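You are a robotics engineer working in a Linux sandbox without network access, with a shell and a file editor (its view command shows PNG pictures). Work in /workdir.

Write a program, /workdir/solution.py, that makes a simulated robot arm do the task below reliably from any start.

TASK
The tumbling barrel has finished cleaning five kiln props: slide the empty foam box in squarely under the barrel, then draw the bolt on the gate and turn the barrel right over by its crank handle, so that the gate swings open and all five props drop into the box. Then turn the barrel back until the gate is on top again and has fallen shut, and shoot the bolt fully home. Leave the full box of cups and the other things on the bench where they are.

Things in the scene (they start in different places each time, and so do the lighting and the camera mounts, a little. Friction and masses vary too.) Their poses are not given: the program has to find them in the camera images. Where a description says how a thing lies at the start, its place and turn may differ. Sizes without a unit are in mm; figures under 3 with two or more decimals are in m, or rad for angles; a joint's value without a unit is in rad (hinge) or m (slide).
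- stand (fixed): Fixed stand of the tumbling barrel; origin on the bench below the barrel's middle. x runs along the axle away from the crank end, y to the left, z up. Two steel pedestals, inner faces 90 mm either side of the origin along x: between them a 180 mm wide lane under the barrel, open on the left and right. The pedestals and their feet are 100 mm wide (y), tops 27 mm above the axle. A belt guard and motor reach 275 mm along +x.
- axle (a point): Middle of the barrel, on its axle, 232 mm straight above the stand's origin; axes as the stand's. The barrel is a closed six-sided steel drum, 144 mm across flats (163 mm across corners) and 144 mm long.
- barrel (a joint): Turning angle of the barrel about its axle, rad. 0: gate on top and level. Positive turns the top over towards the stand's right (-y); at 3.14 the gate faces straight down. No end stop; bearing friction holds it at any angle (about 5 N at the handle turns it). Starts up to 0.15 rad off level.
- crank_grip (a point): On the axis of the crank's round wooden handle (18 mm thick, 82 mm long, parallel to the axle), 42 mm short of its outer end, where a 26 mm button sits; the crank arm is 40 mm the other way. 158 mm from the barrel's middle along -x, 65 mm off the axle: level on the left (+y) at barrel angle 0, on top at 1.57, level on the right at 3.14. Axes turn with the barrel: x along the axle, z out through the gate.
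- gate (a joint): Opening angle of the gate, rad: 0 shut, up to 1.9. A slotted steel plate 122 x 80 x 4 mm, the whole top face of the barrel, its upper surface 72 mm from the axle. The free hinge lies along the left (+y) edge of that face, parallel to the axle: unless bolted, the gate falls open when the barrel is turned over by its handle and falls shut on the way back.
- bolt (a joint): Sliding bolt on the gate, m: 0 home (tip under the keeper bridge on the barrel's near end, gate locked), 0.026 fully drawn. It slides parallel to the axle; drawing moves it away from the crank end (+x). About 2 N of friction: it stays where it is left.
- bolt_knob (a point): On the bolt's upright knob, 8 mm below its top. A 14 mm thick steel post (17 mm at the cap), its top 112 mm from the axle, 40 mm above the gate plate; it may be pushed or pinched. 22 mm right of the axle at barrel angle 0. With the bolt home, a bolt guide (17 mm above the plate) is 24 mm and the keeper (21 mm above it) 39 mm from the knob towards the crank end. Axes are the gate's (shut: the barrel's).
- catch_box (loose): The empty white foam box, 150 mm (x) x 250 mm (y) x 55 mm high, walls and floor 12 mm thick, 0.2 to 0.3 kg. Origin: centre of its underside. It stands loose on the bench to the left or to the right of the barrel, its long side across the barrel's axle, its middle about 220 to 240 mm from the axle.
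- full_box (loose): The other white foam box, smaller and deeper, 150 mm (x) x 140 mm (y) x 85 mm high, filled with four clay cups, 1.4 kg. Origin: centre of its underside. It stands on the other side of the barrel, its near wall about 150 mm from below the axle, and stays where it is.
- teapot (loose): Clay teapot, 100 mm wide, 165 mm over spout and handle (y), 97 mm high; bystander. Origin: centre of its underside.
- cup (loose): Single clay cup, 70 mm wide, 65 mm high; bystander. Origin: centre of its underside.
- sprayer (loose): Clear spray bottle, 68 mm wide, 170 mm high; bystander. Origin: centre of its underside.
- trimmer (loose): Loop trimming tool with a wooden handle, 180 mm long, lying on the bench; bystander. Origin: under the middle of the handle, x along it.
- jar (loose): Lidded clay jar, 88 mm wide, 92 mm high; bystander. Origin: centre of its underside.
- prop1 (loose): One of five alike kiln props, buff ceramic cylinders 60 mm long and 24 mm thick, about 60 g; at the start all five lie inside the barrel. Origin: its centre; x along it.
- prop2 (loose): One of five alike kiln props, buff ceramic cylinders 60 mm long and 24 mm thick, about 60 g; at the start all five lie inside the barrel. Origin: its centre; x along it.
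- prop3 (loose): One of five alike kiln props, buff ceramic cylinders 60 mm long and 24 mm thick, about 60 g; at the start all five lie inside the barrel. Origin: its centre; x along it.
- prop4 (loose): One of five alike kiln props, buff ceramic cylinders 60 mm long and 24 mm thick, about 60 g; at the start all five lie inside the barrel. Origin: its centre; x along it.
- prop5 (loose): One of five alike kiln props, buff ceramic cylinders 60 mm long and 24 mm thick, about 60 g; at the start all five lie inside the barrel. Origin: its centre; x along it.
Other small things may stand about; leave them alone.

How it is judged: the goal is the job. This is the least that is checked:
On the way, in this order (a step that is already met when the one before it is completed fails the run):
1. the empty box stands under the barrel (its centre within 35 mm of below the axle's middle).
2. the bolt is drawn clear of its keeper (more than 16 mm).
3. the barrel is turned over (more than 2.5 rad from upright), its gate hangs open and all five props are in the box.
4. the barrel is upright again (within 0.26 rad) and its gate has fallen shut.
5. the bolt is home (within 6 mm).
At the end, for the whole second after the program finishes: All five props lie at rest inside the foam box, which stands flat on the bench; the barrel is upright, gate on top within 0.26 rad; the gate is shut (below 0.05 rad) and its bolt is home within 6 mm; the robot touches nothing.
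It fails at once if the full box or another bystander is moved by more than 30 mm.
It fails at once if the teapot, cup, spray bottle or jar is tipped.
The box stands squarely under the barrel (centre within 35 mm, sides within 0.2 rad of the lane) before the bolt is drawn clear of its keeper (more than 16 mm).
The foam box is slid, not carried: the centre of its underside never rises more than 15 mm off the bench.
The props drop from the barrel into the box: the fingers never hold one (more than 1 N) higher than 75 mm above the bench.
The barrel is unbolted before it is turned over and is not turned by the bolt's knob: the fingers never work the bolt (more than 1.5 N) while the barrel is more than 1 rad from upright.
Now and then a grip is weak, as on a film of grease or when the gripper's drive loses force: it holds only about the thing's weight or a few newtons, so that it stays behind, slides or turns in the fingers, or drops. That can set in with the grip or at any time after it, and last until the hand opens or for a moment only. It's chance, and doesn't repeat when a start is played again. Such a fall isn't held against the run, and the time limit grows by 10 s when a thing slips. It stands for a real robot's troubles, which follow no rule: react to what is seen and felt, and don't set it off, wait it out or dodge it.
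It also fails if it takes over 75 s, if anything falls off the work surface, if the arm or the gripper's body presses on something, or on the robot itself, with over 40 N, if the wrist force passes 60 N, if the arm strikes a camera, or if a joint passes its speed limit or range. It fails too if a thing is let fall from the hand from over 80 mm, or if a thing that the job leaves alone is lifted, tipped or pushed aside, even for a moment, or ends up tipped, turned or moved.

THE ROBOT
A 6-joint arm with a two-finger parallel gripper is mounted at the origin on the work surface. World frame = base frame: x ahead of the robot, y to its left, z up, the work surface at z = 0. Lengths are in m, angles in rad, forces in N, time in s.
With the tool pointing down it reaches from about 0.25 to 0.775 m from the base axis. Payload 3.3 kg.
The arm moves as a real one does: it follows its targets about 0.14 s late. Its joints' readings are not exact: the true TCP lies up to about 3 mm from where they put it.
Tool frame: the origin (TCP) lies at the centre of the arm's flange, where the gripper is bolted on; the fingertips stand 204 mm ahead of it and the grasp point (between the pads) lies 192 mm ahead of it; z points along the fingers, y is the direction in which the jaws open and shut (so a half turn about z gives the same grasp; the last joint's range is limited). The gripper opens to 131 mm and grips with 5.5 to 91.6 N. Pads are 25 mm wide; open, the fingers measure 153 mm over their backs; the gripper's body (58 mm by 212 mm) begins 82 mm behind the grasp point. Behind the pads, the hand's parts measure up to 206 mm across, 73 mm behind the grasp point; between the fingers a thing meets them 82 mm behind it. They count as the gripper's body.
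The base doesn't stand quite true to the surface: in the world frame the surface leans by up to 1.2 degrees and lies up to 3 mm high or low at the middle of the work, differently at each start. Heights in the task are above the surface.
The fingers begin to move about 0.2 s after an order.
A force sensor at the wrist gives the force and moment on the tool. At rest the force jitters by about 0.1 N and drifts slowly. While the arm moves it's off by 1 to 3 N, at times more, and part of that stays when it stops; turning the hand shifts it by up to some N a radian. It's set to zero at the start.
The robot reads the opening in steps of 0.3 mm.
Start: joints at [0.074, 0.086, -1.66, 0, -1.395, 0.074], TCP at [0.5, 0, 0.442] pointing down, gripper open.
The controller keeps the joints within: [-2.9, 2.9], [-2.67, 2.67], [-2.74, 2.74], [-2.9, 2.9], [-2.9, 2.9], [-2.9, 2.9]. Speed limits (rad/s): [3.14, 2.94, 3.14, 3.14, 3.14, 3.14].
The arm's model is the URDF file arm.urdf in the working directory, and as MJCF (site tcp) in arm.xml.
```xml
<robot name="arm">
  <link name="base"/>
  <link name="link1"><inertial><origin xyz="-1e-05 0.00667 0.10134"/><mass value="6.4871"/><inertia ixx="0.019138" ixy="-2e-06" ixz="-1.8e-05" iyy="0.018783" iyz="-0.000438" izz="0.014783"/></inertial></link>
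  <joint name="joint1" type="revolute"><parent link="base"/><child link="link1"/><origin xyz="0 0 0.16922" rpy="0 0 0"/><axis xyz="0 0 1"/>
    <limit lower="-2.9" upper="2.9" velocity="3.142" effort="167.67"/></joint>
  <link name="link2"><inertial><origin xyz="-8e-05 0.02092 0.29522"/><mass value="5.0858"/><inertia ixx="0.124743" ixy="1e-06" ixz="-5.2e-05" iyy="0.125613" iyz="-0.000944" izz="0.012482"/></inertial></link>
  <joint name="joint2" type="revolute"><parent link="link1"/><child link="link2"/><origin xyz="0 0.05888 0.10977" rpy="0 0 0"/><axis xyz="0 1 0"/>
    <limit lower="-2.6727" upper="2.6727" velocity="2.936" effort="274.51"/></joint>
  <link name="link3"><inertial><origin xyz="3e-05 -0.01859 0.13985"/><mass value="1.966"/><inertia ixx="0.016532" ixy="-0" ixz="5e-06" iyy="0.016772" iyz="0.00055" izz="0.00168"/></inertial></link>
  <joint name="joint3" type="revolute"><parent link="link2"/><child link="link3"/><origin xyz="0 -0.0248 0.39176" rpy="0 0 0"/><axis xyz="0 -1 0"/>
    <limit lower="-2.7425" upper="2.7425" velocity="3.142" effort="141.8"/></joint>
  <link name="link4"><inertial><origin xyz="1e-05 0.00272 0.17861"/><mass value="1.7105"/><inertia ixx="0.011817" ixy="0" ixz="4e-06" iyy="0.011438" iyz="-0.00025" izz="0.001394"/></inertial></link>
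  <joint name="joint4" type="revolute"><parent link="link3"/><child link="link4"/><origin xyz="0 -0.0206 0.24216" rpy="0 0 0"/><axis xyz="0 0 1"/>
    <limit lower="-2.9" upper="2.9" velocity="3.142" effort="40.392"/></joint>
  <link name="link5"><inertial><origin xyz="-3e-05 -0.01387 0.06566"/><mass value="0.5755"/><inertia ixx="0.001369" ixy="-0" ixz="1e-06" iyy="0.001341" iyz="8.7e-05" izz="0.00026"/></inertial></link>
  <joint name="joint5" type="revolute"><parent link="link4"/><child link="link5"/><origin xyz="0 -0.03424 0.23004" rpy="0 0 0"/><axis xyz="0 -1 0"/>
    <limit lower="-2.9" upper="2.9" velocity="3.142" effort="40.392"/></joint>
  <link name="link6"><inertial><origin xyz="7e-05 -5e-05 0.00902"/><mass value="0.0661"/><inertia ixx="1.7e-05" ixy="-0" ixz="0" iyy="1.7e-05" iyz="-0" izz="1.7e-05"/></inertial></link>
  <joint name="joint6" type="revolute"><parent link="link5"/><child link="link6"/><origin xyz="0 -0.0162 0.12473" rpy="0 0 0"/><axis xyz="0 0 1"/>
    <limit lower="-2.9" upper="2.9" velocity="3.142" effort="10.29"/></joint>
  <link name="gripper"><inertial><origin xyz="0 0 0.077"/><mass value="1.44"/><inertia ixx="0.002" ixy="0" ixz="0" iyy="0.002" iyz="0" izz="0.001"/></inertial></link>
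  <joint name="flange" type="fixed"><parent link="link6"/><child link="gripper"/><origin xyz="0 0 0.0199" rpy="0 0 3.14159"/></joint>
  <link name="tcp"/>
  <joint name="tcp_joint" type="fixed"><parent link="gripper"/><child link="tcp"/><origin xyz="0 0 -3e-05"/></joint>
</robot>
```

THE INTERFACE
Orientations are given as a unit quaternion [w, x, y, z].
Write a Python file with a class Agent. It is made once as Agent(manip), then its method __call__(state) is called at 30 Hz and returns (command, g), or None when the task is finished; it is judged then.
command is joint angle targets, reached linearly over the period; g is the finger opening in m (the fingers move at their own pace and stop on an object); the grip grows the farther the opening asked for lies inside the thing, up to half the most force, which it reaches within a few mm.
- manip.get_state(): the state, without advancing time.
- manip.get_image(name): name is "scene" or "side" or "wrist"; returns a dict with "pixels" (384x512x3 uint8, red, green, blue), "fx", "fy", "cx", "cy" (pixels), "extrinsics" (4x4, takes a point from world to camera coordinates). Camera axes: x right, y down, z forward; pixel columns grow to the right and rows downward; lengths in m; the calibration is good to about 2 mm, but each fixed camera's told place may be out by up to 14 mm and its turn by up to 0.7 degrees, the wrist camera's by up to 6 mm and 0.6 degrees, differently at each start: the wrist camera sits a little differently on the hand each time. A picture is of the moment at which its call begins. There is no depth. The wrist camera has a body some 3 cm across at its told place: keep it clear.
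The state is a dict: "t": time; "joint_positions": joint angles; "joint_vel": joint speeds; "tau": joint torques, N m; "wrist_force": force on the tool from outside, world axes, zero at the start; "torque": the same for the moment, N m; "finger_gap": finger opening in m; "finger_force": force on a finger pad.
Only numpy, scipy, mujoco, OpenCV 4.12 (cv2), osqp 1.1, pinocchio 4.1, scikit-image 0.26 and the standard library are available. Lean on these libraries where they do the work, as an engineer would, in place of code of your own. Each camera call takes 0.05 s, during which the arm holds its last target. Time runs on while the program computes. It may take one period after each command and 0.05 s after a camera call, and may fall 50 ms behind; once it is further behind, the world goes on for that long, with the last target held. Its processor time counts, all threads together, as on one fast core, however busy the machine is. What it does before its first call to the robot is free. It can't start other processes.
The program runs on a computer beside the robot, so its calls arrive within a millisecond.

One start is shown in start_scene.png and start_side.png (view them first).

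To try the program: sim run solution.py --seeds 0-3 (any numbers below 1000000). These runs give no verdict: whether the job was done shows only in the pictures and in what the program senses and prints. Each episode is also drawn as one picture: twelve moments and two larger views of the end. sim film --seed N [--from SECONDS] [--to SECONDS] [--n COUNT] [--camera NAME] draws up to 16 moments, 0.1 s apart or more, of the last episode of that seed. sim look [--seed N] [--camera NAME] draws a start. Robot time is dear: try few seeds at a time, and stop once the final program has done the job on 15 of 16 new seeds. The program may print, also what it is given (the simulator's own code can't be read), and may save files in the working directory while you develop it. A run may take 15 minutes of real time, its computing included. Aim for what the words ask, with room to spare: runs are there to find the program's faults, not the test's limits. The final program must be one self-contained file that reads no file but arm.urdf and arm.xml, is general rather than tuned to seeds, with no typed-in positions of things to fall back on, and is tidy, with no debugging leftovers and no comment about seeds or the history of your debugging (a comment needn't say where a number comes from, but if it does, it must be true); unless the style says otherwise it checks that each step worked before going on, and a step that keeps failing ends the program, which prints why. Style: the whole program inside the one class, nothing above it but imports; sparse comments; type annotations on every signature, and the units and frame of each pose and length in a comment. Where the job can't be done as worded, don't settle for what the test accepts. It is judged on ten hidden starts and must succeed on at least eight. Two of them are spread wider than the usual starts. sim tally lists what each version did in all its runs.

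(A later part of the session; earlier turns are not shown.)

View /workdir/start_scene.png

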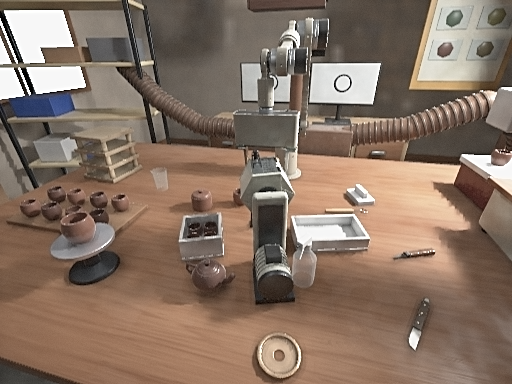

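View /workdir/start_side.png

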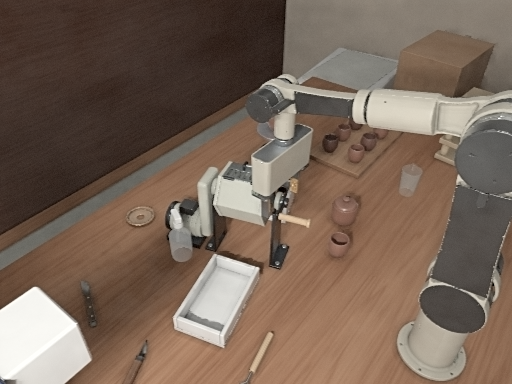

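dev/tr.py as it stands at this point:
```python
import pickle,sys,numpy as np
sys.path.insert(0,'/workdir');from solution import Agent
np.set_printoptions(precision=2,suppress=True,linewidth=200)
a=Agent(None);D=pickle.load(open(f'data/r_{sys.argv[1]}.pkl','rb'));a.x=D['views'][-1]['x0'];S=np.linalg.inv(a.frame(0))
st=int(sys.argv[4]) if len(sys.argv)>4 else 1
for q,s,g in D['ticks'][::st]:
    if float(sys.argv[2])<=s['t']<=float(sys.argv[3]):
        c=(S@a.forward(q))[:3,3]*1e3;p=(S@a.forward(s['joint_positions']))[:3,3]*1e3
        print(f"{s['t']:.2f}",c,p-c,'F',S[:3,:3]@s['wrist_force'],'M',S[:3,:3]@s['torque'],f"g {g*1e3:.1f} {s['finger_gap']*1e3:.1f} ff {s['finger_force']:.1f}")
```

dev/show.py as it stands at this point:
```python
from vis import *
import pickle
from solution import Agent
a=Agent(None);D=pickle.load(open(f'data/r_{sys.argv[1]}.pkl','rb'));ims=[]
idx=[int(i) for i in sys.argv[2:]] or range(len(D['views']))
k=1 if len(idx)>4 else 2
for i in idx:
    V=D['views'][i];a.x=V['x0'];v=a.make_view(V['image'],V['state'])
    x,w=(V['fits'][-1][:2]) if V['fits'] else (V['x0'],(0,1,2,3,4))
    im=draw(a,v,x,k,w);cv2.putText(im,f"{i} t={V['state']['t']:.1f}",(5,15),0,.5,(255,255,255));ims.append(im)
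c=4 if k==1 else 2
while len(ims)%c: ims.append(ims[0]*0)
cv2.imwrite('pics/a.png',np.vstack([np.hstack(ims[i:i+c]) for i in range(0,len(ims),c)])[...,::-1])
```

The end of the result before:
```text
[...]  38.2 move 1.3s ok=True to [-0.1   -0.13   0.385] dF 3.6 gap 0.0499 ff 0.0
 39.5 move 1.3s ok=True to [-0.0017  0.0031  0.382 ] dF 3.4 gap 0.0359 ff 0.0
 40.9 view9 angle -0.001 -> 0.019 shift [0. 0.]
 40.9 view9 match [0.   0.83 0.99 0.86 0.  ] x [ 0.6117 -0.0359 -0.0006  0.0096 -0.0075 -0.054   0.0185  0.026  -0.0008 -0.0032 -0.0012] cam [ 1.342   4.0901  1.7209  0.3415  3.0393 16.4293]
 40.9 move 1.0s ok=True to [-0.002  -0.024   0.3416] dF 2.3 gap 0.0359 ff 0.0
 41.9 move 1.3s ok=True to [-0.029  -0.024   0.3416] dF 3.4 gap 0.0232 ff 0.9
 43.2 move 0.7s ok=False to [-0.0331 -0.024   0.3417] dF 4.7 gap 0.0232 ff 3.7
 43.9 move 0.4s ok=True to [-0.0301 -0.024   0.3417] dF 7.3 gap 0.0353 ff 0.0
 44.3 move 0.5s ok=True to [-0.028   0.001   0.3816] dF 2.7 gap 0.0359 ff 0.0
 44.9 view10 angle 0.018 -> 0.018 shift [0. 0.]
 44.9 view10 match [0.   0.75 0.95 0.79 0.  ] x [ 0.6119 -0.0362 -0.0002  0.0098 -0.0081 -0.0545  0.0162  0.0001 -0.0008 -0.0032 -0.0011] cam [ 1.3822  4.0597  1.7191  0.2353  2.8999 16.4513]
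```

```bash
cd /workdir; sed -i "s/zlib.crc32(np.round.*tobytes())/zlib.crc32(image['pixels'].tobytes())/" dev/wrap.txt; grep crc dev/wrap.txt; python dev/tr.py b58e9ad0 7.7 12.2 3;  python dev/tr.py b58e9ad0 24.7 35.4 5; python dev/show.py b58e9ad0 8 9 5 4; cp pics/a.png pics/b.png; python -c "
import cv2,numpy as np
cv2.imwrite('pics/a.png',np.vstack([cv2.imread(f'pics/film_10_{i}.png')[675:] for i in (1,2,3)]))"
```

View /workdir/pics/a.png

View /workdir/pics/b.png

```text
        if s.tag is None: s.tag='%08x'%zlib.crc32(image['pixels'].tobytes())
7.77 [-68.49 312.86  39.26] [0.06 0.04 0.06] F [-0.47  0.74 -0.31] M [0.37 0.03 0.01] g 11.7 23.5 ff 0.0
7.87 [-68.49 312.86  39.26] [-0.02 -0.02 -0.01] F [-1.06  1.42  0.14] M [ 0.42  0.14 -0.03] g 11.7 13.1 ff 0.3
7.97 [-68.49 312.86  39.26] [-0.01 -0.01  0.  ] F [-0.5   0.65  0.33] M [ 0.36 -0.   -0.02] g 11.7 11.9 ff 9.6
8.07 [-68.51 312.7   39.21] [0.01 0.15 0.04] F [-0.56  0.96  0.18] M [ 0.41 -0.02 -0.03] g 11.7 11.9 ff 12.7
8.17 [-68.61 311.72  39.17] [0.12 1.12 0.09] F [-0.44  0.7   0.14] M [ 0.41 -0.03 -0.04] g 11.7 11.9 ff 12.7
8.27 [-68.84 309.59  39.29] [ 0.37  2.96 -0.06] F [-1.88  3.14  8.06] M [ 0.36  0.17 -0.11] g 11.7 11.9 ff 11.8
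8.37 [-69.19 306.34  39.87] [ 0.91  5.45 -0.68] F [-2.74  6.63 18.82] M [ 0.37  0.33 -0.03] g 11.7 11.9 ff 11.2
8.47 [-69.61 302.3   40.44] [ 1.64  7.37 -1.25] F [ 1.    4.12 14.15] M [ 0.29 -0.12  0.21] g 11.7 11.9 ff 11.2
8.57 [-70.06 297.98  40.86] [ 1.66  7.57 -1.67] F [ 0.5   3.26 10.1 ] M [ 0.39 -0.15  0.19] g 11.7 11.9 ff 11.3
8.67 [-70.47 293.92  41.13] [ 1.52  6.83 -1.96] F [0.38 3.1  7.39] M [ 0.51 -0.14  0.16] g 11.7 11.9 ff 11.4
8.77 [-70.79 290.65  41.29] [ 1.36  5.36 -2.13] F [-0.2   2.04  4.7 ] M [ 0.58 -0.12  0.13] g 11.7 11.9 ff 11.4
8.87 [-71.   288.49  41.4 ] [ 1.15  3.35 -2.26] F [0.19 1.74 3.64] M [ 0.63 -0.19  0.14] g 11.7 11.9 ff 11.4
8.97 [-71.1  287.5   41.36] [ 0.27  1.46 -2.18] F [-0.14  0.91 -0.83] M [ 0.64 -0.2   0.11] g 11.7 11.9 ff 11.8
9.07 [-71.11 287.34  41.27] [-0.25 -0.04 -1.58] F [ 0.01  0.35 -1.17] M [ 0.63 -0.05  0.07] g 11.7 11.9 ff 10.7
9.17 [-71.11 287.34  41.12] [-0.42 -0.53 -0.97] F [-0.26  0.3  -2.28] M [0.62 0.12 0.01] g 11.7 11.9 ff 11.0
9.27 [-71.11 287.34  41.12] [-0.4  -0.48 -0.68] F [-0.16  0.47 -2.36] M [0.66 0.13 0.01] g 11.7 11.9 ff 11.0
9.42 [-71.11 287.23  40.97] [-0.19 -0.11 -0.32] F [-0.54  0.42 -2.43] M [ 0.67  0.15 -0.  ] g 11.7 11.9 ff 11.0
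9.52 [-71.12 286.58  40.82] [-0.14  0.58 -0.03] F [-0.45  0.47 -2.21] M [ 0.66  0.15 -0.  ] g 11.7 11.9 ff 11.0
9.62 [-71.13 284.93  40.67] [0.02 2.25 0.18] F [-0.29  0.68 -2.47] M [0.69 0.14 0.  ] g 11.7 11.9 ff 11.0
9.72 [-71.15 281.98  40.54] [0.01 4.27 0.14] F [ 0.31  0.73 -1.69] M [0.65 0.09 0.03] g 11.7 11.9 ff 11.0
9.82 [-71.19 277.52  40.41] [-0.16  6.63  0.06] F [-0.45  0.78 -2.41] M [0.56 0.04 0.05] g 11.7 11.9 ff 11.0
9.92 [-71.23 271.46  40.31] [-0.36  9.38 -0.02] F [-0.42  0.64 -1.23] M [ 0.45 -0.04  0.07] g 11.7 11.9 ff 11.0
10.02 [-71.29 263.77  40.24] [-0.42 12.06 -0.04] F [-0.78  1.83 -0.22] M [ 0.41 -0.06  0.06] g 11.7 11.9 ff 11.0
10.12 [-71.36 254.52  40.17] [-0.17 14.32  0.02] F [ 0.    0.6  -1.76] M [ 0.46 -0.    0.06] g 11.7 11.9 ff 11.0
10.22 [-71.44 243.86  40.09] [-0.09 16.5   0.02] F [-0.23  0.89 -0.98] M [ 0.48 -0.    0.06] g 11.7 11.9 ff 11.0
10.32 [-71.53 231.97  40.  ] [ 0.   18.5   0.06] F [ 0.19  0.86 -2.19] M [0.5  0.   0.06] g 11.7 11.9 ff 11.0
10.42 [-71.6  219.08  39.93] [ 0.06 20.19  0.1 ] F [-0.88  0.89 -0.93] M [0.5  0.01 0.05] g 11.7 11.9 ff 11.0
10.52 [-71.7  205.47  39.84] [ 0.12 21.49  0.14] F [ 0.32  1.64 -1.73] M [0.51 0.01 0.06] g 11.7 11.9 ff 11.0
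10.62 [-71.8  191.45  39.74] [ 0.18 22.34  0.19] F [ 0.35  1.34 -1.98] M [0.5  0.02 0.06] g 11.7 11.9 ff 11.0
10.72 [-71.9  177.32  39.64] [ 0.2  22.71  0.22] F [ 0.18  2.13 -1.3 ] M [0.5  0.01 0.05] g 11.7 11.9 ff 11.0
10.82 [-72.   163.4   39.57] [ 0.22 22.58  0.21] F [-0.04  0.19 -0.86] M [0.49 0.02 0.04] g 11.7 11.9 ff 11.0
10.92 [-72.09 150.    39.52] [ 0.23 21.94  0.19] F [-0.43  0.82 -0.22] M [0.47 0.01 0.05] g 11.7 11.9 ff 11.0
11.02 [-72.2  137.42  39.45] [ 0.25 20.83  0.2 ] F [-0.61  0.96 -0.98] M [ 0.46 -0.01  0.05] g 11.7 11.9 ff 11.0
11.12 [-72.28 125.91  39.39] [ 0.23 19.29  0.19] F [-1.61  1.25 -0.98] M [ 0.45 -0.01  0.06] g 11.7 11.9 ff 11.0
11.22 [-72.35 115.7   39.32] [ 0.19 17.34  0.19] F [-0.27  1.12 -0.44] M [ 0.44 -0.01  0.06] g 11.7 11.9 ff 11.0
11.32 [-72.41 106.96  39.24] [ 0.18 15.1   0.2 ] F [-0.94  0.68 -1.  ] M [ 0.42 -0.02  0.05] g 11.7 11.9 ff 11.0
11.42 [-72.46  99.81  39.15] [ 0.17 12.63  0.21] F [ 0.5   1.03 -0.67] M [ 0.4  -0.04  0.05] g 11.7 11.9 ff 11.0
11.52 [-72.49  94.28  39.06] [ 0.15 10.05  0.21] F [ 0.14  0.65 -1.68] M [ 0.39 -0.05  0.06] g 11.7 11.9 ff 11.0
11.62 [-72.52  90.34  38.96] [0.13 7.49 0.23] F [ 0.12  1.18 -1.57] M [ 0.36 -0.05  0.06] g 11.7 11.9 ff 11.0
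11.72 [-72.54  87.85  38.87] [0.12 5.08 0.22] F [ 0.16  1.2  -0.49] M [ 0.36 -0.07  0.06] g 11.7 11.9 ff 11.0
11.82 [-72.55  86.58  38.8 ] [0.09 2.99 0.18] F [ 0.1   0.62 -0.24] M [ 0.33 -0.08  0.07] g 11.7 11.9 ff 11.0
11.92 [-72.55  86.16  38.73] [0.09 1.39 0.16] F [-0.3   1.18 -0.26] M [ 0.32 -0.09  0.08] g 11.7 11.9 ff 11.0
12.02 [-72.55  86.13  38.67] [0.07 0.49 0.14] F [-0.23  1.07 -0.55] M [ 0.31 -0.11  0.07] g 11.7 11.9 ff 11.0
12.12 [-72.55  86.13  38.62] [0.06 0.22 0.11] F [-0.04  1.19 -0.52] M [ 0.32 -0.11  0.06] g 35.0 11.9 ff 11.0
24.77 [-161.45   54.86  227.56] [-0.    0.03  0.01] F [ 0.06 -0.06  0.31] M [ 0.86  0.01 -0.  ] g 19.5 19.6 ff 0.0
24.93 [-161.45   54.9   227.81] [-0.   -0.   -0.25] F [0.09 0.02 0.29] M [ 0.86  0.01 -0.01] g 19.5 19.6 ff 0.0
25.10 [-161.45   55.03  229.03] [ 0.24 -0.2  -1.02] F [ 0.33 -0.02  0.11] M [ 0.87  0.01 -0.01] g 19.5 19.6 ff 0.0
25.27 [-161.44   55.26  231.8 ] [ 0.45 -0.64 -2.68] F [ 1.37  0.23 -2.17] M [ 1.11 -0.18  0.13] g 19.5 19.6 ff 0.7
25.43 [-161.44   55.37  236.5 ] [-0.07 -0.46 -5.79] F [ 5.2   2.65 -4.63] M [ 1.8  -0.88  0.66] g 19.5 19.6 ff 2.5
25.60 [-161.43   54.94  243.3 ] [-0.53 -0.03 -8.29] F [ 5.24  2.4  -4.16] M [ 1.77 -0.9   0.63] g 19.5 19.6 ff 2.5
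25.77 [-161.42   53.29  252.08] [ -0.82   1.06 -10.35] F [ 5.08  2.02 -4.51] M [ 1.63 -0.78  0.49] g 19.5 19.6 ff 2.3
25.93 [-161.41   49.6   262.35] [ -1.28   3.04 -11.79] F [ 2.65  1.51 -5.29] M [ 1.47 -0.49  0.24] g 19.5 19.6 ff 2.0
26.10 [-161.4    43.11  273.15] [ -1.56   5.88 -12.47] F [ 1.64  1.68 -3.81] M [ 1.4  -0.39  0.14] g 19.5 19.6 ff 2.0
26.27 [-161.38   33.38  283.15] [ -1.73   9.33 -11.83] F [ 0.41  2.3  -5.39] M [ 1.32 -0.4   0.09] g 19.5 19.6 ff 2.1
26.43 [-161.37   20.56  290.79] [-1.77 12.79 -9.51] F [ 2.89  3.89 -4.2 ] M [ 1.24 -0.5   0.08] g 19.5 19.6 ff 2.2
26.60 [-161.37    5.48  294.64] [-1.61 15.48 -5.47] F [ 2.83  4.95 -2.63] M [ 1.18 -0.64  0.03] g 19.5 19.6 ff 2.4
26.77 [-161.36  -10.4   293.83] [-1.45 16.92 -0.  ] F [-0.09  6.16  3.6 ] M [ 1.41  0.16 -0.06] g 19.5 19.6 ff 3.2
26.93 [-161.37  -25.36  288.28] [-0.76 16.01  6.45] F [-3.26  3.42 -1.36] M [0.61 0.42 0.01] g 19.5 19.6 ff 1.8
27.10 [-161.38  -37.88  278.78] [-0.1  13.38 12.12] F [-0.76  3.98  4.22] M [0.61 0.24 0.02] g 19.5 19.6 ff 2.1
27.27 [-161.39  -46.98  266.75] [ 0.33  9.68 14.68] F [0.26 3.03 3.55] M [ 0.36  0.05 -0.02] g 19.5 19.6 ff 1.9
27.43 [-161.4   -52.47  253.81] [ 0.36  5.72 15.36] F [-1.72  0.95  3.86] M [ 0.02  0.04 -0.02] g 19.5 19.6 ff 1.4
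27.60 [-161.42  -54.8   241.43] [ 0.31  2.29 14.44] F [-0.41 -0.36  2.63] M [-0.14  0.03 -0.02] g 19.5 19.6 ff 1.3
27.77 [-161.43  -54.85  230.67] [ 0.3  -0.18 12.71] F [-0.12  0.38  2.63] M [-0.24  0.06  0.  ] g 19.5 19.6 ff 1.4
27.93 [-161.44  -53.63  222.07] [ 0.24 -1.66 10.31] F [-0.61 -0.01  1.37] M [-0.55  0.01 -0.02] g 19.5 19.6 ff 0.8
28.10 [-161.45  -52.    215.78] [ 0.09 -1.77  7.18] F [-0.28 -0.14  3.11] M [-0.51  0.04  0.01] g 19.5 19.6 ff 1.1
28.27 [-161.45  -50.57  211.67] [ 0.02 -1.46  4.21] F [ 0.29 -0.23  2.67] M [-0.56  0.03 -0.  ] g 19.5 19.6 ff 1.1
28.43 [-161.45  -49.66  209.38] [-0.   -0.95  2.27] F [ 0.36 -0.37  2.4 ] M [-0.6   0.03 -0.01] g 19.5 19.6 ff 1.0
28.60 [-161.46  -49.27  208.47] [ 0.   -0.41  1.  ] F [ 0.16 -0.41  2.33] M [-0.61  0.04  0.02] g 19.5 19.6 ff 1.0
28.77 [-161.46  -49.2   208.33] [ 0.02 -0.07  0.3 ] F [ 0.08 -0.43  2.83] M [-0.61  0.05  0.02] g 19.5 19.6 ff 1.0
28.93 [-161.46  -49.25  208.43] [0.02 0.04 0.07] F [ 0.04 -0.57  2.63] M [-0.62  0.04  0.03] g 19.5 19.6 ff 1.0
29.10 [-161.45  -50.48  211.42] [ 0.02  1.27 -2.91] F [ 0.23 -0.51  2.79] M [-0.62  0.04  0.03] g 19.5 19.6 ff 1.0
29.27 [-161.44  -53.09  219.7 ] [-1.22  1.57 -9.5 ] F [ 0.15 -1.06 -0.66] M [-1.07  0.02  0.02] g 19.5 19.6 ff 0.0
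29.43 [-161.43  -54.85  230.63] [ -0.3   -0.29 -11.46] F [-2.74 -1.34 -6.55] M [-1.88  0.53  0.44] g 19.5 19.6 ff 2.4
29.60 [-161.42  -54.96  239.19] [ 0.08 -1.44 -7.31] F [-3.43 -2.68 -5.93] M [-1.83  0.63  0.46] g 19.5 19.6 ff 2.6
29.77 [-161.42  -54.71  242.34] [ 0.18 -0.97 -2.05] F [-4.35 -3.45 -5.15] M [-1.95  0.65  0.4 ] g 19.5 19.6 ff 3.0
29.93 [-161.42  -54.7   242.44] [ 0.17 -0.47  0.66] F [-3.84 -4.43 -5.75] M [-1.98  0.6   0.35] g 19.5 19.6 ff 3.1
30.10 [-161.42  -54.84  240.99] [ 0.18 -0.31  2.15] F [-3.31 -4.32 -3.6 ] M [-1.81  0.56  0.33] g 19.5 19.6 ff 2.6
30.27 [-161.43  -55.03  234.13] [0.81 0.11 8.62] F [-2.42 -3.27  0.52] M [-1.26  0.35  0.2 ] g 19.5 19.6 ff 1.3
30.43 [-161.44  -53.94  223.66] [ 1.12  1.35 12.15] F [-0.28  0.01  2.19] M [-0.55  0.   -0.01] g 19.5 19.6 ff 0.5
30.60 [-161.45  -51.74  214.99] [-0.32 -0.85  7.74] F [1.5  0.29 1.44] M [-0.53 -0.07 -0.12] g 19.5 19.6 ff 1.1
30.77 [-161.45  -50.59  211.7 ] [-0.6  -1.08  1.94] F [ 0.37 -0.88  1.48] M [-0.67  0.03  0.01] g 19.5 19.6 ff 0.9
30.93 [-161.45  -50.55  211.59] [-0.48 -0.26 -0.6 ] F [-0.73 -0.51  1.5 ] M [-0.73  0.1   0.1 ] g 19.5 19.6 ff 0.7
31.10 [-161.45  -50.6   211.74] [-0.04 -0.07 -0.41] F [ 0.06 -0.31 -0.23] M [-1.    0.01 -0.  ] g 19.5 19.6 ff 0.0
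31.27 [-161.45  -50.94  212.65] [ 0.06  0.27 -1.26] F [ 0.28 -0.5  -0.19] M [-1.  0. -0.] g 19.5 19.6 ff 0.0
31.43 [-161.45  -51.73  214.95] [-0.05  0.8  -2.98] F [ 0.49 -0.34 -0.13] M [-1.   -0.01 -0.01] g 19.5 19.6 ff 0.0
31.60 [-161.44  -52.93  219.08] [-1.14  0.42 -3.95] F [-1.09 -0.55 -7.39] M [-1.93  0.19  0.16] g 19.5 19.6 ff 2.6
31.77 [-161.44  -54.23  225.37] [-0.68  0.1  -6.24] F [-3.91 -2.16 -7.24] M [-2.    0.64  0.56] g 19.5 19.6 ff 2.8
31.93 [-161.43  -55.02  233.92] [ 0.04 -0.27 -7.73] F [-4.4  -1.89 -7.23] M [-1.95  0.68  0.53] g 19.5 19.6 ff 2.7
32.10 [-161.41  -54.45  244.57] [ 0.61 -1.17 -9.66] F [-3.06 -1.92 -7.29] M [-1.82  0.44  0.28] g 19.5 19.6 ff 2.5
32.27 [-161.4   -51.54  256.7 ] [  0.73  -2.93 -11.27] F [ 0.14 -1.84 -6.54] M [-1.73  0.14  0.05] g 19.5 19.6 ff 2.5
32.43 [-161.39  -45.48  269.25] [  0.8   -5.81 -11.59] F [-0.47 -1.21 -8.29] M [-1.5   0.03 -0.02] g 19.5 19.6 ff 2.7
32.60 [-161.38  -35.84  280.74] [  0.73  -9.67 -10.44] F [ 0.22 -3.97 -6.75] M [-1.62  0.03 -0.02] g 19.5 19.6 ff 2.7
32.77 [-161.37  -22.9   289.56] [  0.6  -13.06  -7.58] F [ 0.58 -4.35 -6.17] M [-1.5  -0.   -0.05] g 19.5 19.6 ff 2.7
32.93 [-161.36   -7.67  294.32] [  0.42 -15.46  -3.3 ] F [-0.76 -5.91 -6.36] M [-1.39 -0.03 -0.04] g 19.5 19.6 ff 2.8
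33.10 [-161.37    8.3   294.28] [  0.25 -16.32   1.71] F [-0.66 -4.98 -6.51] M [-1.24 -0.03 -0.04] g 19.5 19.6 ff 2.9
33.27 [-161.37   23.27  289.56] [  0.06 -15.62   7.38] F [ 0.77 -6.86 -5.45] M [-1.14  0.02 -0.04] g 19.5 19.6 ff 3.0
33.43 [-161.39   35.82  281.08] [  0.84 -12.74  13.39] F [-5.71 -5.57  4.36] M [-1.13  1.25 -0.35] g 19.5 19.6 ff 3.1
33.60 [-161.4    45.13  270.32] [ 2.15 -8.77 16.54] F [-2.69 -3.59  6.42] M [-0.84  0.5  -0.22] g 19.5 19.6 ff 2.8
33.77 [-161.41   51.1   258.84] [ 2.8  -4.64 17.11] F [-1.28 -2.98  6.26] M [-0.54  0.1  -0.09] g 19.5 19.6 ff 2.4
33.93 [-161.43   54.22  247.99] [ 2.88 -1.25 16.04] F [-0.22 -2.29  4.99] M [-0.32  0.02 -0.04] g 19.5 19.6 ff 2.2
34.10 [-161.44   55.31  238.72] [ 2.83  1.17 14.03] F [0.61 0.05 6.1 ] M [-0.14 -0.01 -0.02] g 19.5 19.6 ff 2.0
34.27 [-161.45   55.24  231.49] [ 2.66  2.47 11.51] F [ 2.21 -0.72  5.  ] M [ 0.02 -0.12  0.07] g 19.5 19.6 ff 1.8
34.43 [-161.45   54.71  226.42] [1.51 1.9  7.27] F [ 1.12 -0.39  4.69] M [ 0.1  -0.15  0.12] g 19.5 19.6 ff 1.7
34.60 [-161.45   54.2   223.35] [0.59 1.08 3.78] F [0.42 0.14 4.57] M [ 0.18 -0.12  0.12] g 19.5 19.6 ff 1.7
34.77 [-161.46   53.91  221.89] [0.2  0.56 1.66] F [ 0.74 -0.21  4.23] M [ 0.24 -0.11  0.09] g 19.5 19.6 ff 1.6
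34.93 [-161.46   53.83  221.51] [0.06 0.2  0.53] F [ 0.24 -0.08  4.15] M [ 0.26 -0.09  0.07] g 19.5 19.6 ff 1.6
35.10 [-161.46   53.83  221.5 ] [0.03 0.04 0.17] F [ 0.36 -0.12  4.37] M [ 0.26 -0.07  0.06] g 19.5 19.6 ff 1.6
35.27 [-161.46   53.83  221.5 ] [0.03 0.03 0.16] F [0.24 0.02 4.54] M [ 0.27 -0.05  0.04] g 50.0 19.6 ff 1.5
```

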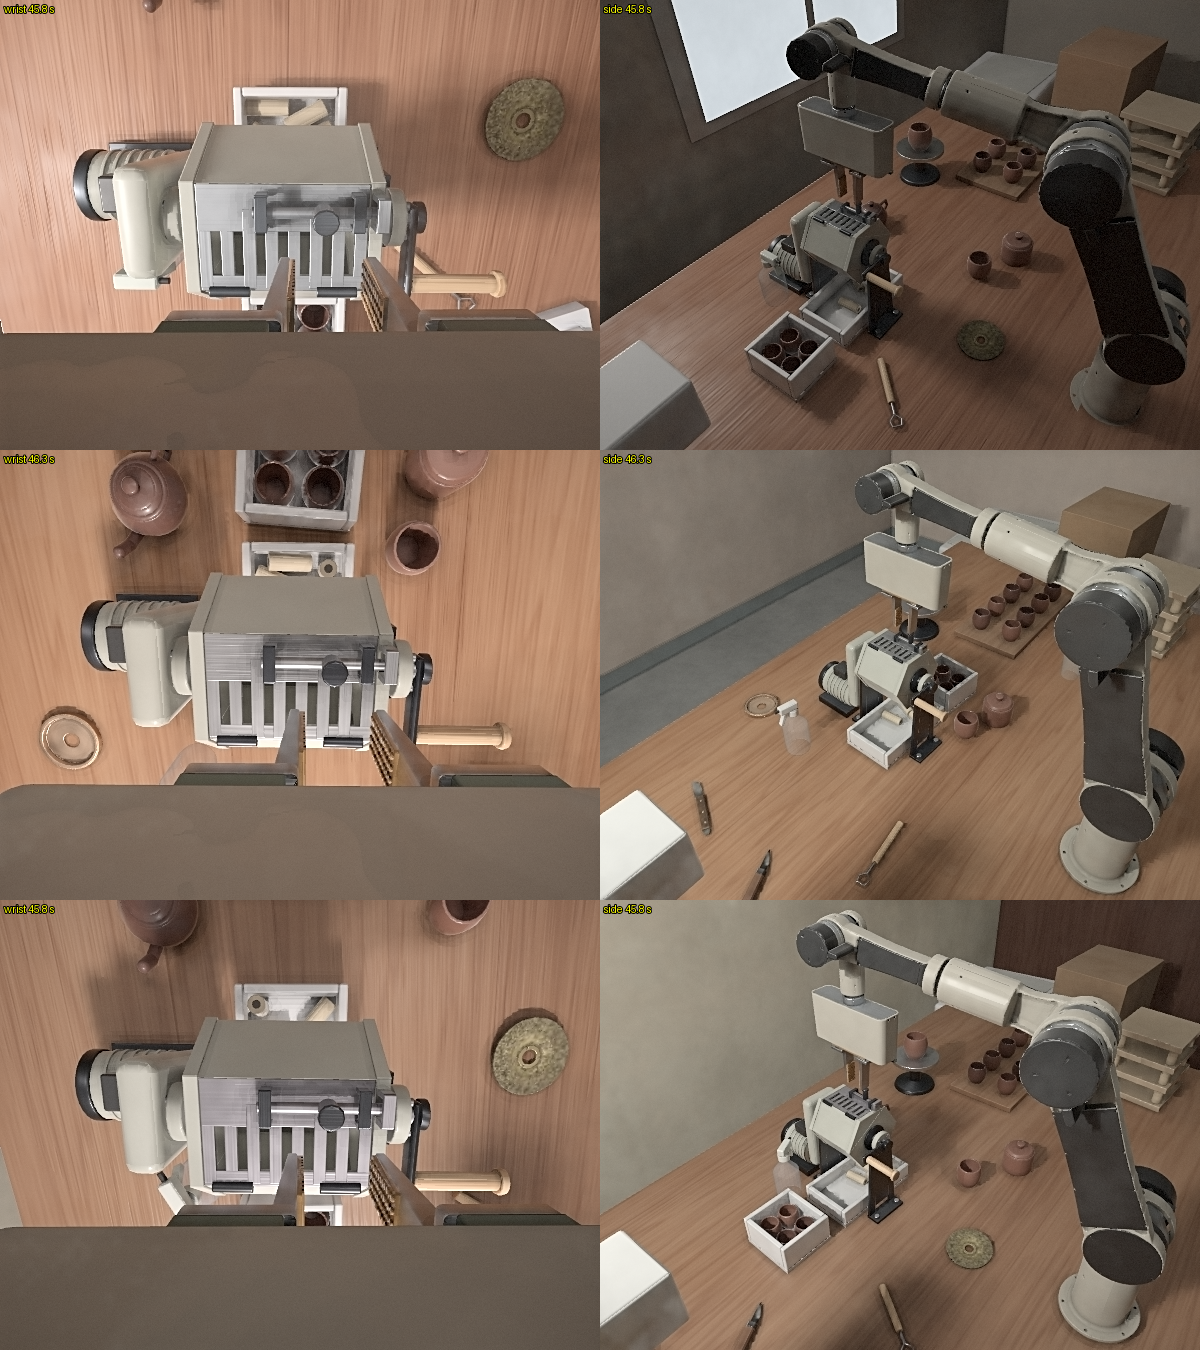

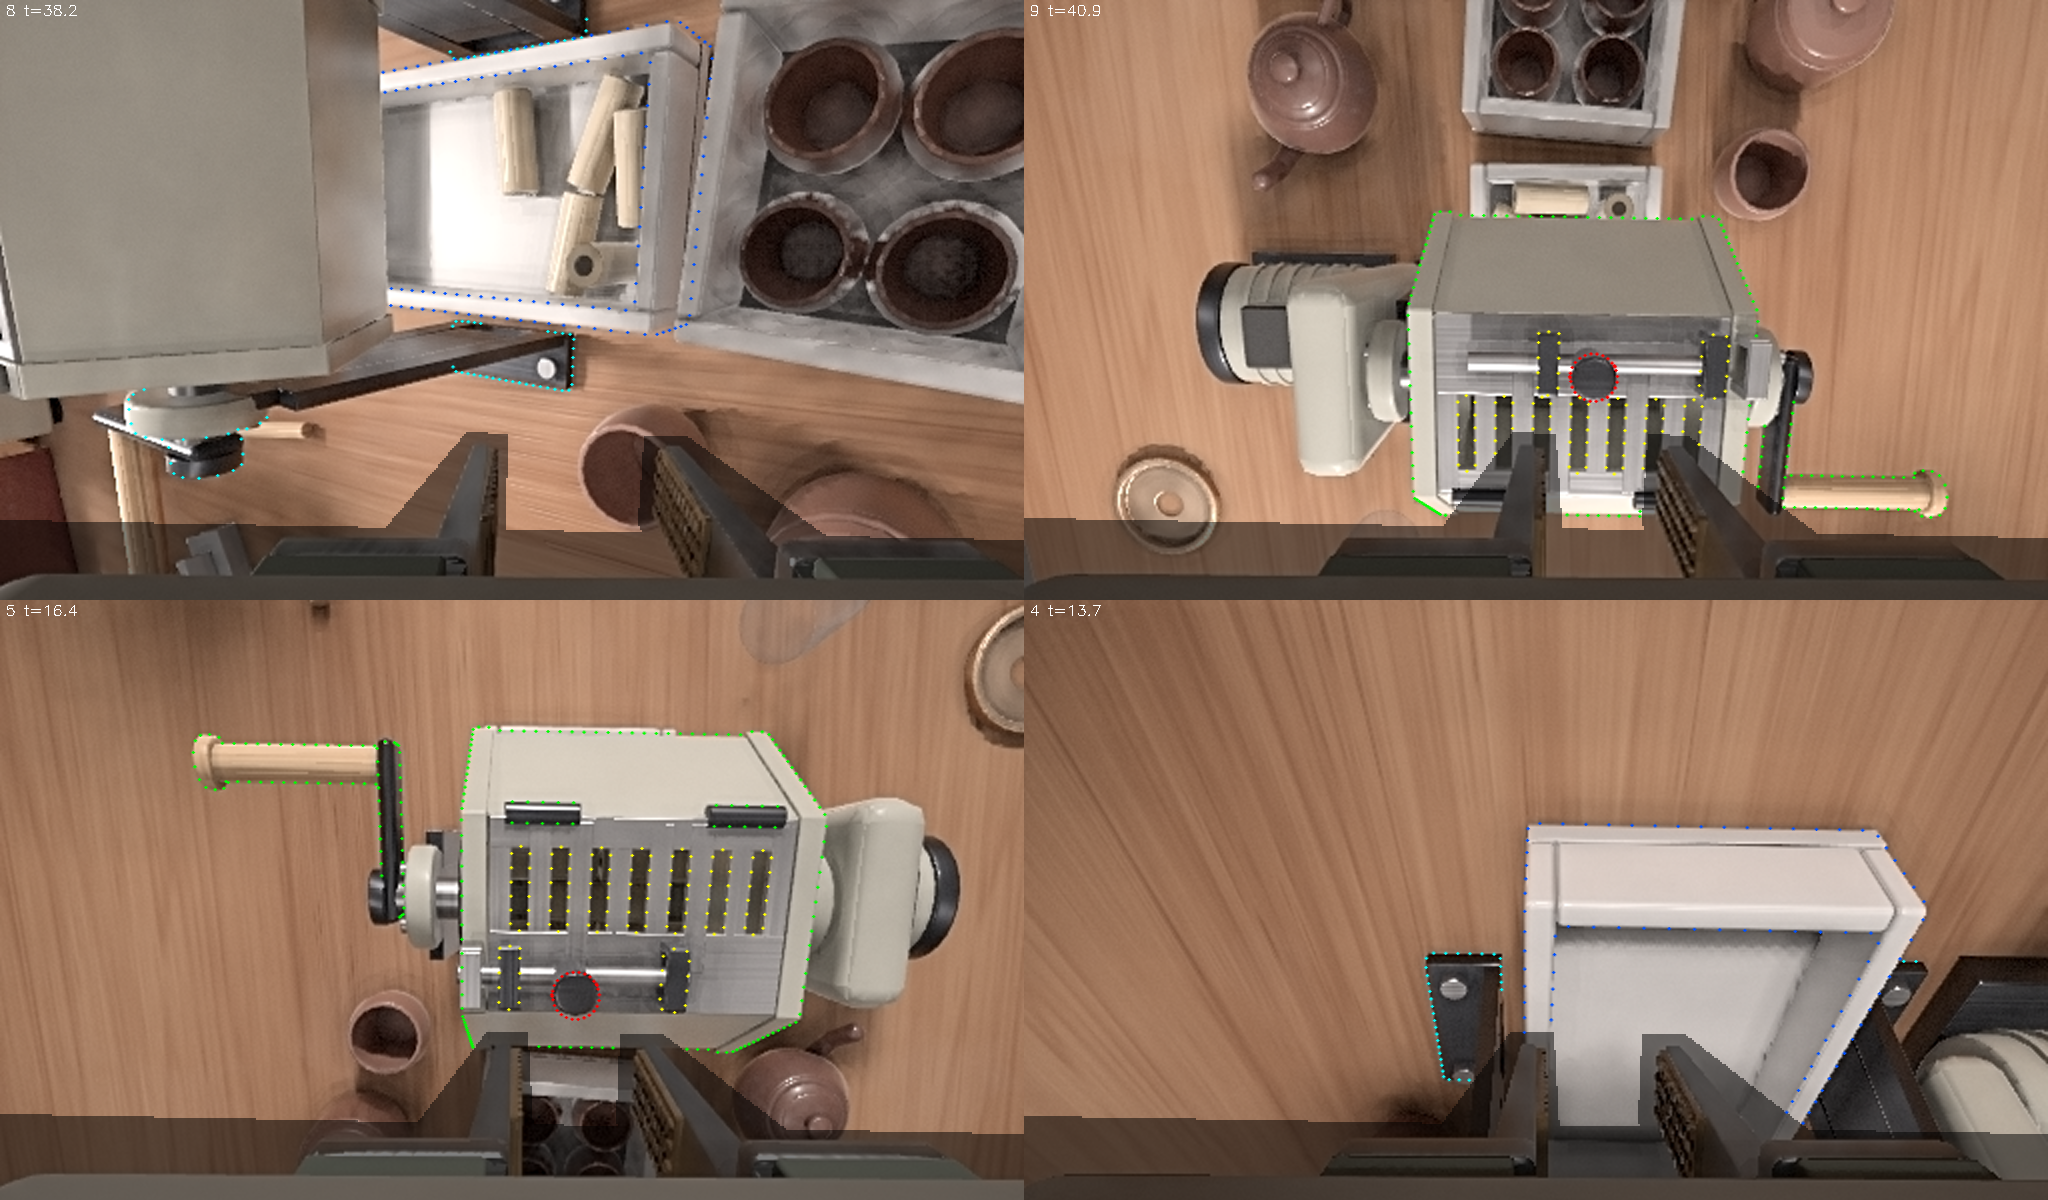

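```bash
cd /workdir; sim film --seed 2 --from 26.6 --to 28.1 --n 16 --camera side; cat > dev/pour.py <<'E'
import mujoco,numpy as np,sys
from multiprocessing import Pool
def run(a):
    seed,T,end,by=a;r=np.random.default_rng(seed);mu=r.uniform(.3,.8)
    walls=''.join(f'<geom type="box" size=".062 .0416 .002" pos="0 {-.07*np.sin(t)} {.07*np.cos(t)}" euler="{t} 0 0"/>' for t in np.arange(1,6)*np.pi/3)
    P=[(-.03,-.013,0),(-.03,.013,0),(.03,-.013,0),(.03,.013,0),(r.uniform(-.025,.025),0,.026)]
    props=''.join(f'<body pos="{x*1.02} {y+r.uniform(-.0005,.0005)} {.178+z}" euler="{r.normal()*z*20} 1.5708 0"><freejoint/><geom type="cylinder" size=".012 .03" mass=".06" condim="6" friction="{mu} .002 {r.choice([.0001,.0005])}"/></body>' for x,y,z in P)
    xml=f'''<mujoco><compiler angle="radian"/><option timestep=".001" cone="elliptic" integrator="implicitfast"/><default><geom friction="{mu}" solref=".006 {r.uniform(.5,1)}"/></default><worldbody><geom type="plane" size="1 1 1"/>
    <body pos="0 0 .232"><joint name="b" axis="1 0 0" armature=".05"/>{walls}<geom type="cylinder" size=".083 .005" pos=".067 0 0" euler="0 1.5708 0"/><geom type="cylinder" size=".083 .005" pos="-.067 0 0" euler="0 1.5708 0"/>
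    <body pos="0 .042 .072"><joint axis="-1 0 0" range="0 1.9" damping=".001"/><geom type="box" size=".061 .04 .002" pos="0 -.042 -.002" mass=".2"/></body></body>
    <body pos="{r.uniform(-.004,.004)} {by} 0"><freejoint/><geom type="box" size=".075 .125 .006" pos="0 0 .006" mass=".13"/>
    {''.join(f'<geom type="box" size=".006 .125 .0215" pos="{s*.069} 0 .0335" mass=".04"/><geom type="box" size=".063 .006 .0215" pos="0 {s*.119} .0335" mass=".02"/>' for s in(1,-1))}</body>{props}</worldbody><actuator><position joint="b" kp="200" kv="5"/></actuator></mujoco>'''
    m=mujoco.MjModel.from_xml_string(xml);d=mujoco.MjData(m);mujoco.mj_step(m,d,400);s=0
    for g,t in((end,T),(np.pi-.3,1),(np.pi+.15,1),(1,2)):
        for u in np.linspace(0,1,int(t*100)):
            d.ctrl[0]=s+(g-s)*u**3*(10-15*u+6*u*u);mujoco.mj_step(m,d,10)
        s=g
    p=d.xpos[-5:]-d.xpos[3];ins=(abs(p[:,0])<.063)&(abs(p[:,1])<.113)&(p[:,2]<.08)
    return ins.all(),p[:,1].mean(),p[:,1].min(),d.xpos[3,1]-by,(p[:,2]>.05).any(),(p[:,2]>.12).any()
if __name__=='__main__':
  with Pool(4) as P:
    for T,end,by in((8,3.34,0),(4.1,3.34,0),(4.1,3.34,-.012),(3,3.4,0),(2.4,3.45,0),(2,3.45,0)):
        R=np.array(P.map(run,[(s,T,end,by) for s in range(120)]),float);print(T,end,by,'ok,meany,miny,boxshift,high,stuck',R.mean(0).round(3),flush=True)
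E
time python dev/pour.py
```

```text
picture: /workdir/pics/part_0_2.png
8 3.34 0 ok,meany,miny,boxshift,high,stuck [ 0.917 -0.056 -0.099 -0.001  0.083  0.058]
4.1 3.34 0 ok,meany,miny,boxshift,high,stuck [ 0.925 -0.055 -0.098 -0.001  0.083  0.075]
4.1 3.34 -0.012 ok,meany,miny,boxshift,high,stuck [ 0.925 -0.053 -0.097 -0.001  0.075  0.075]
3 3.4 0 ok,meany,miny,boxshift,high,stuck [ 0.9   -0.047 -0.093 -0.001  0.108  0.1  ]
2.4 3.45 0 ok,meany,miny,boxshift,high,stuck [ 0.842 -0.044 -0.094 -0.     0.158  0.158]
2 3.45 0 ok,meany,miny,boxshift,high,stuck [ 0.933 -0.035 -0.095 -0.     0.067  0.067]

real	6m35.303s
user	23m29.435s
sys	0m0.391s
```

View /workdir/pics/part_0_2.png

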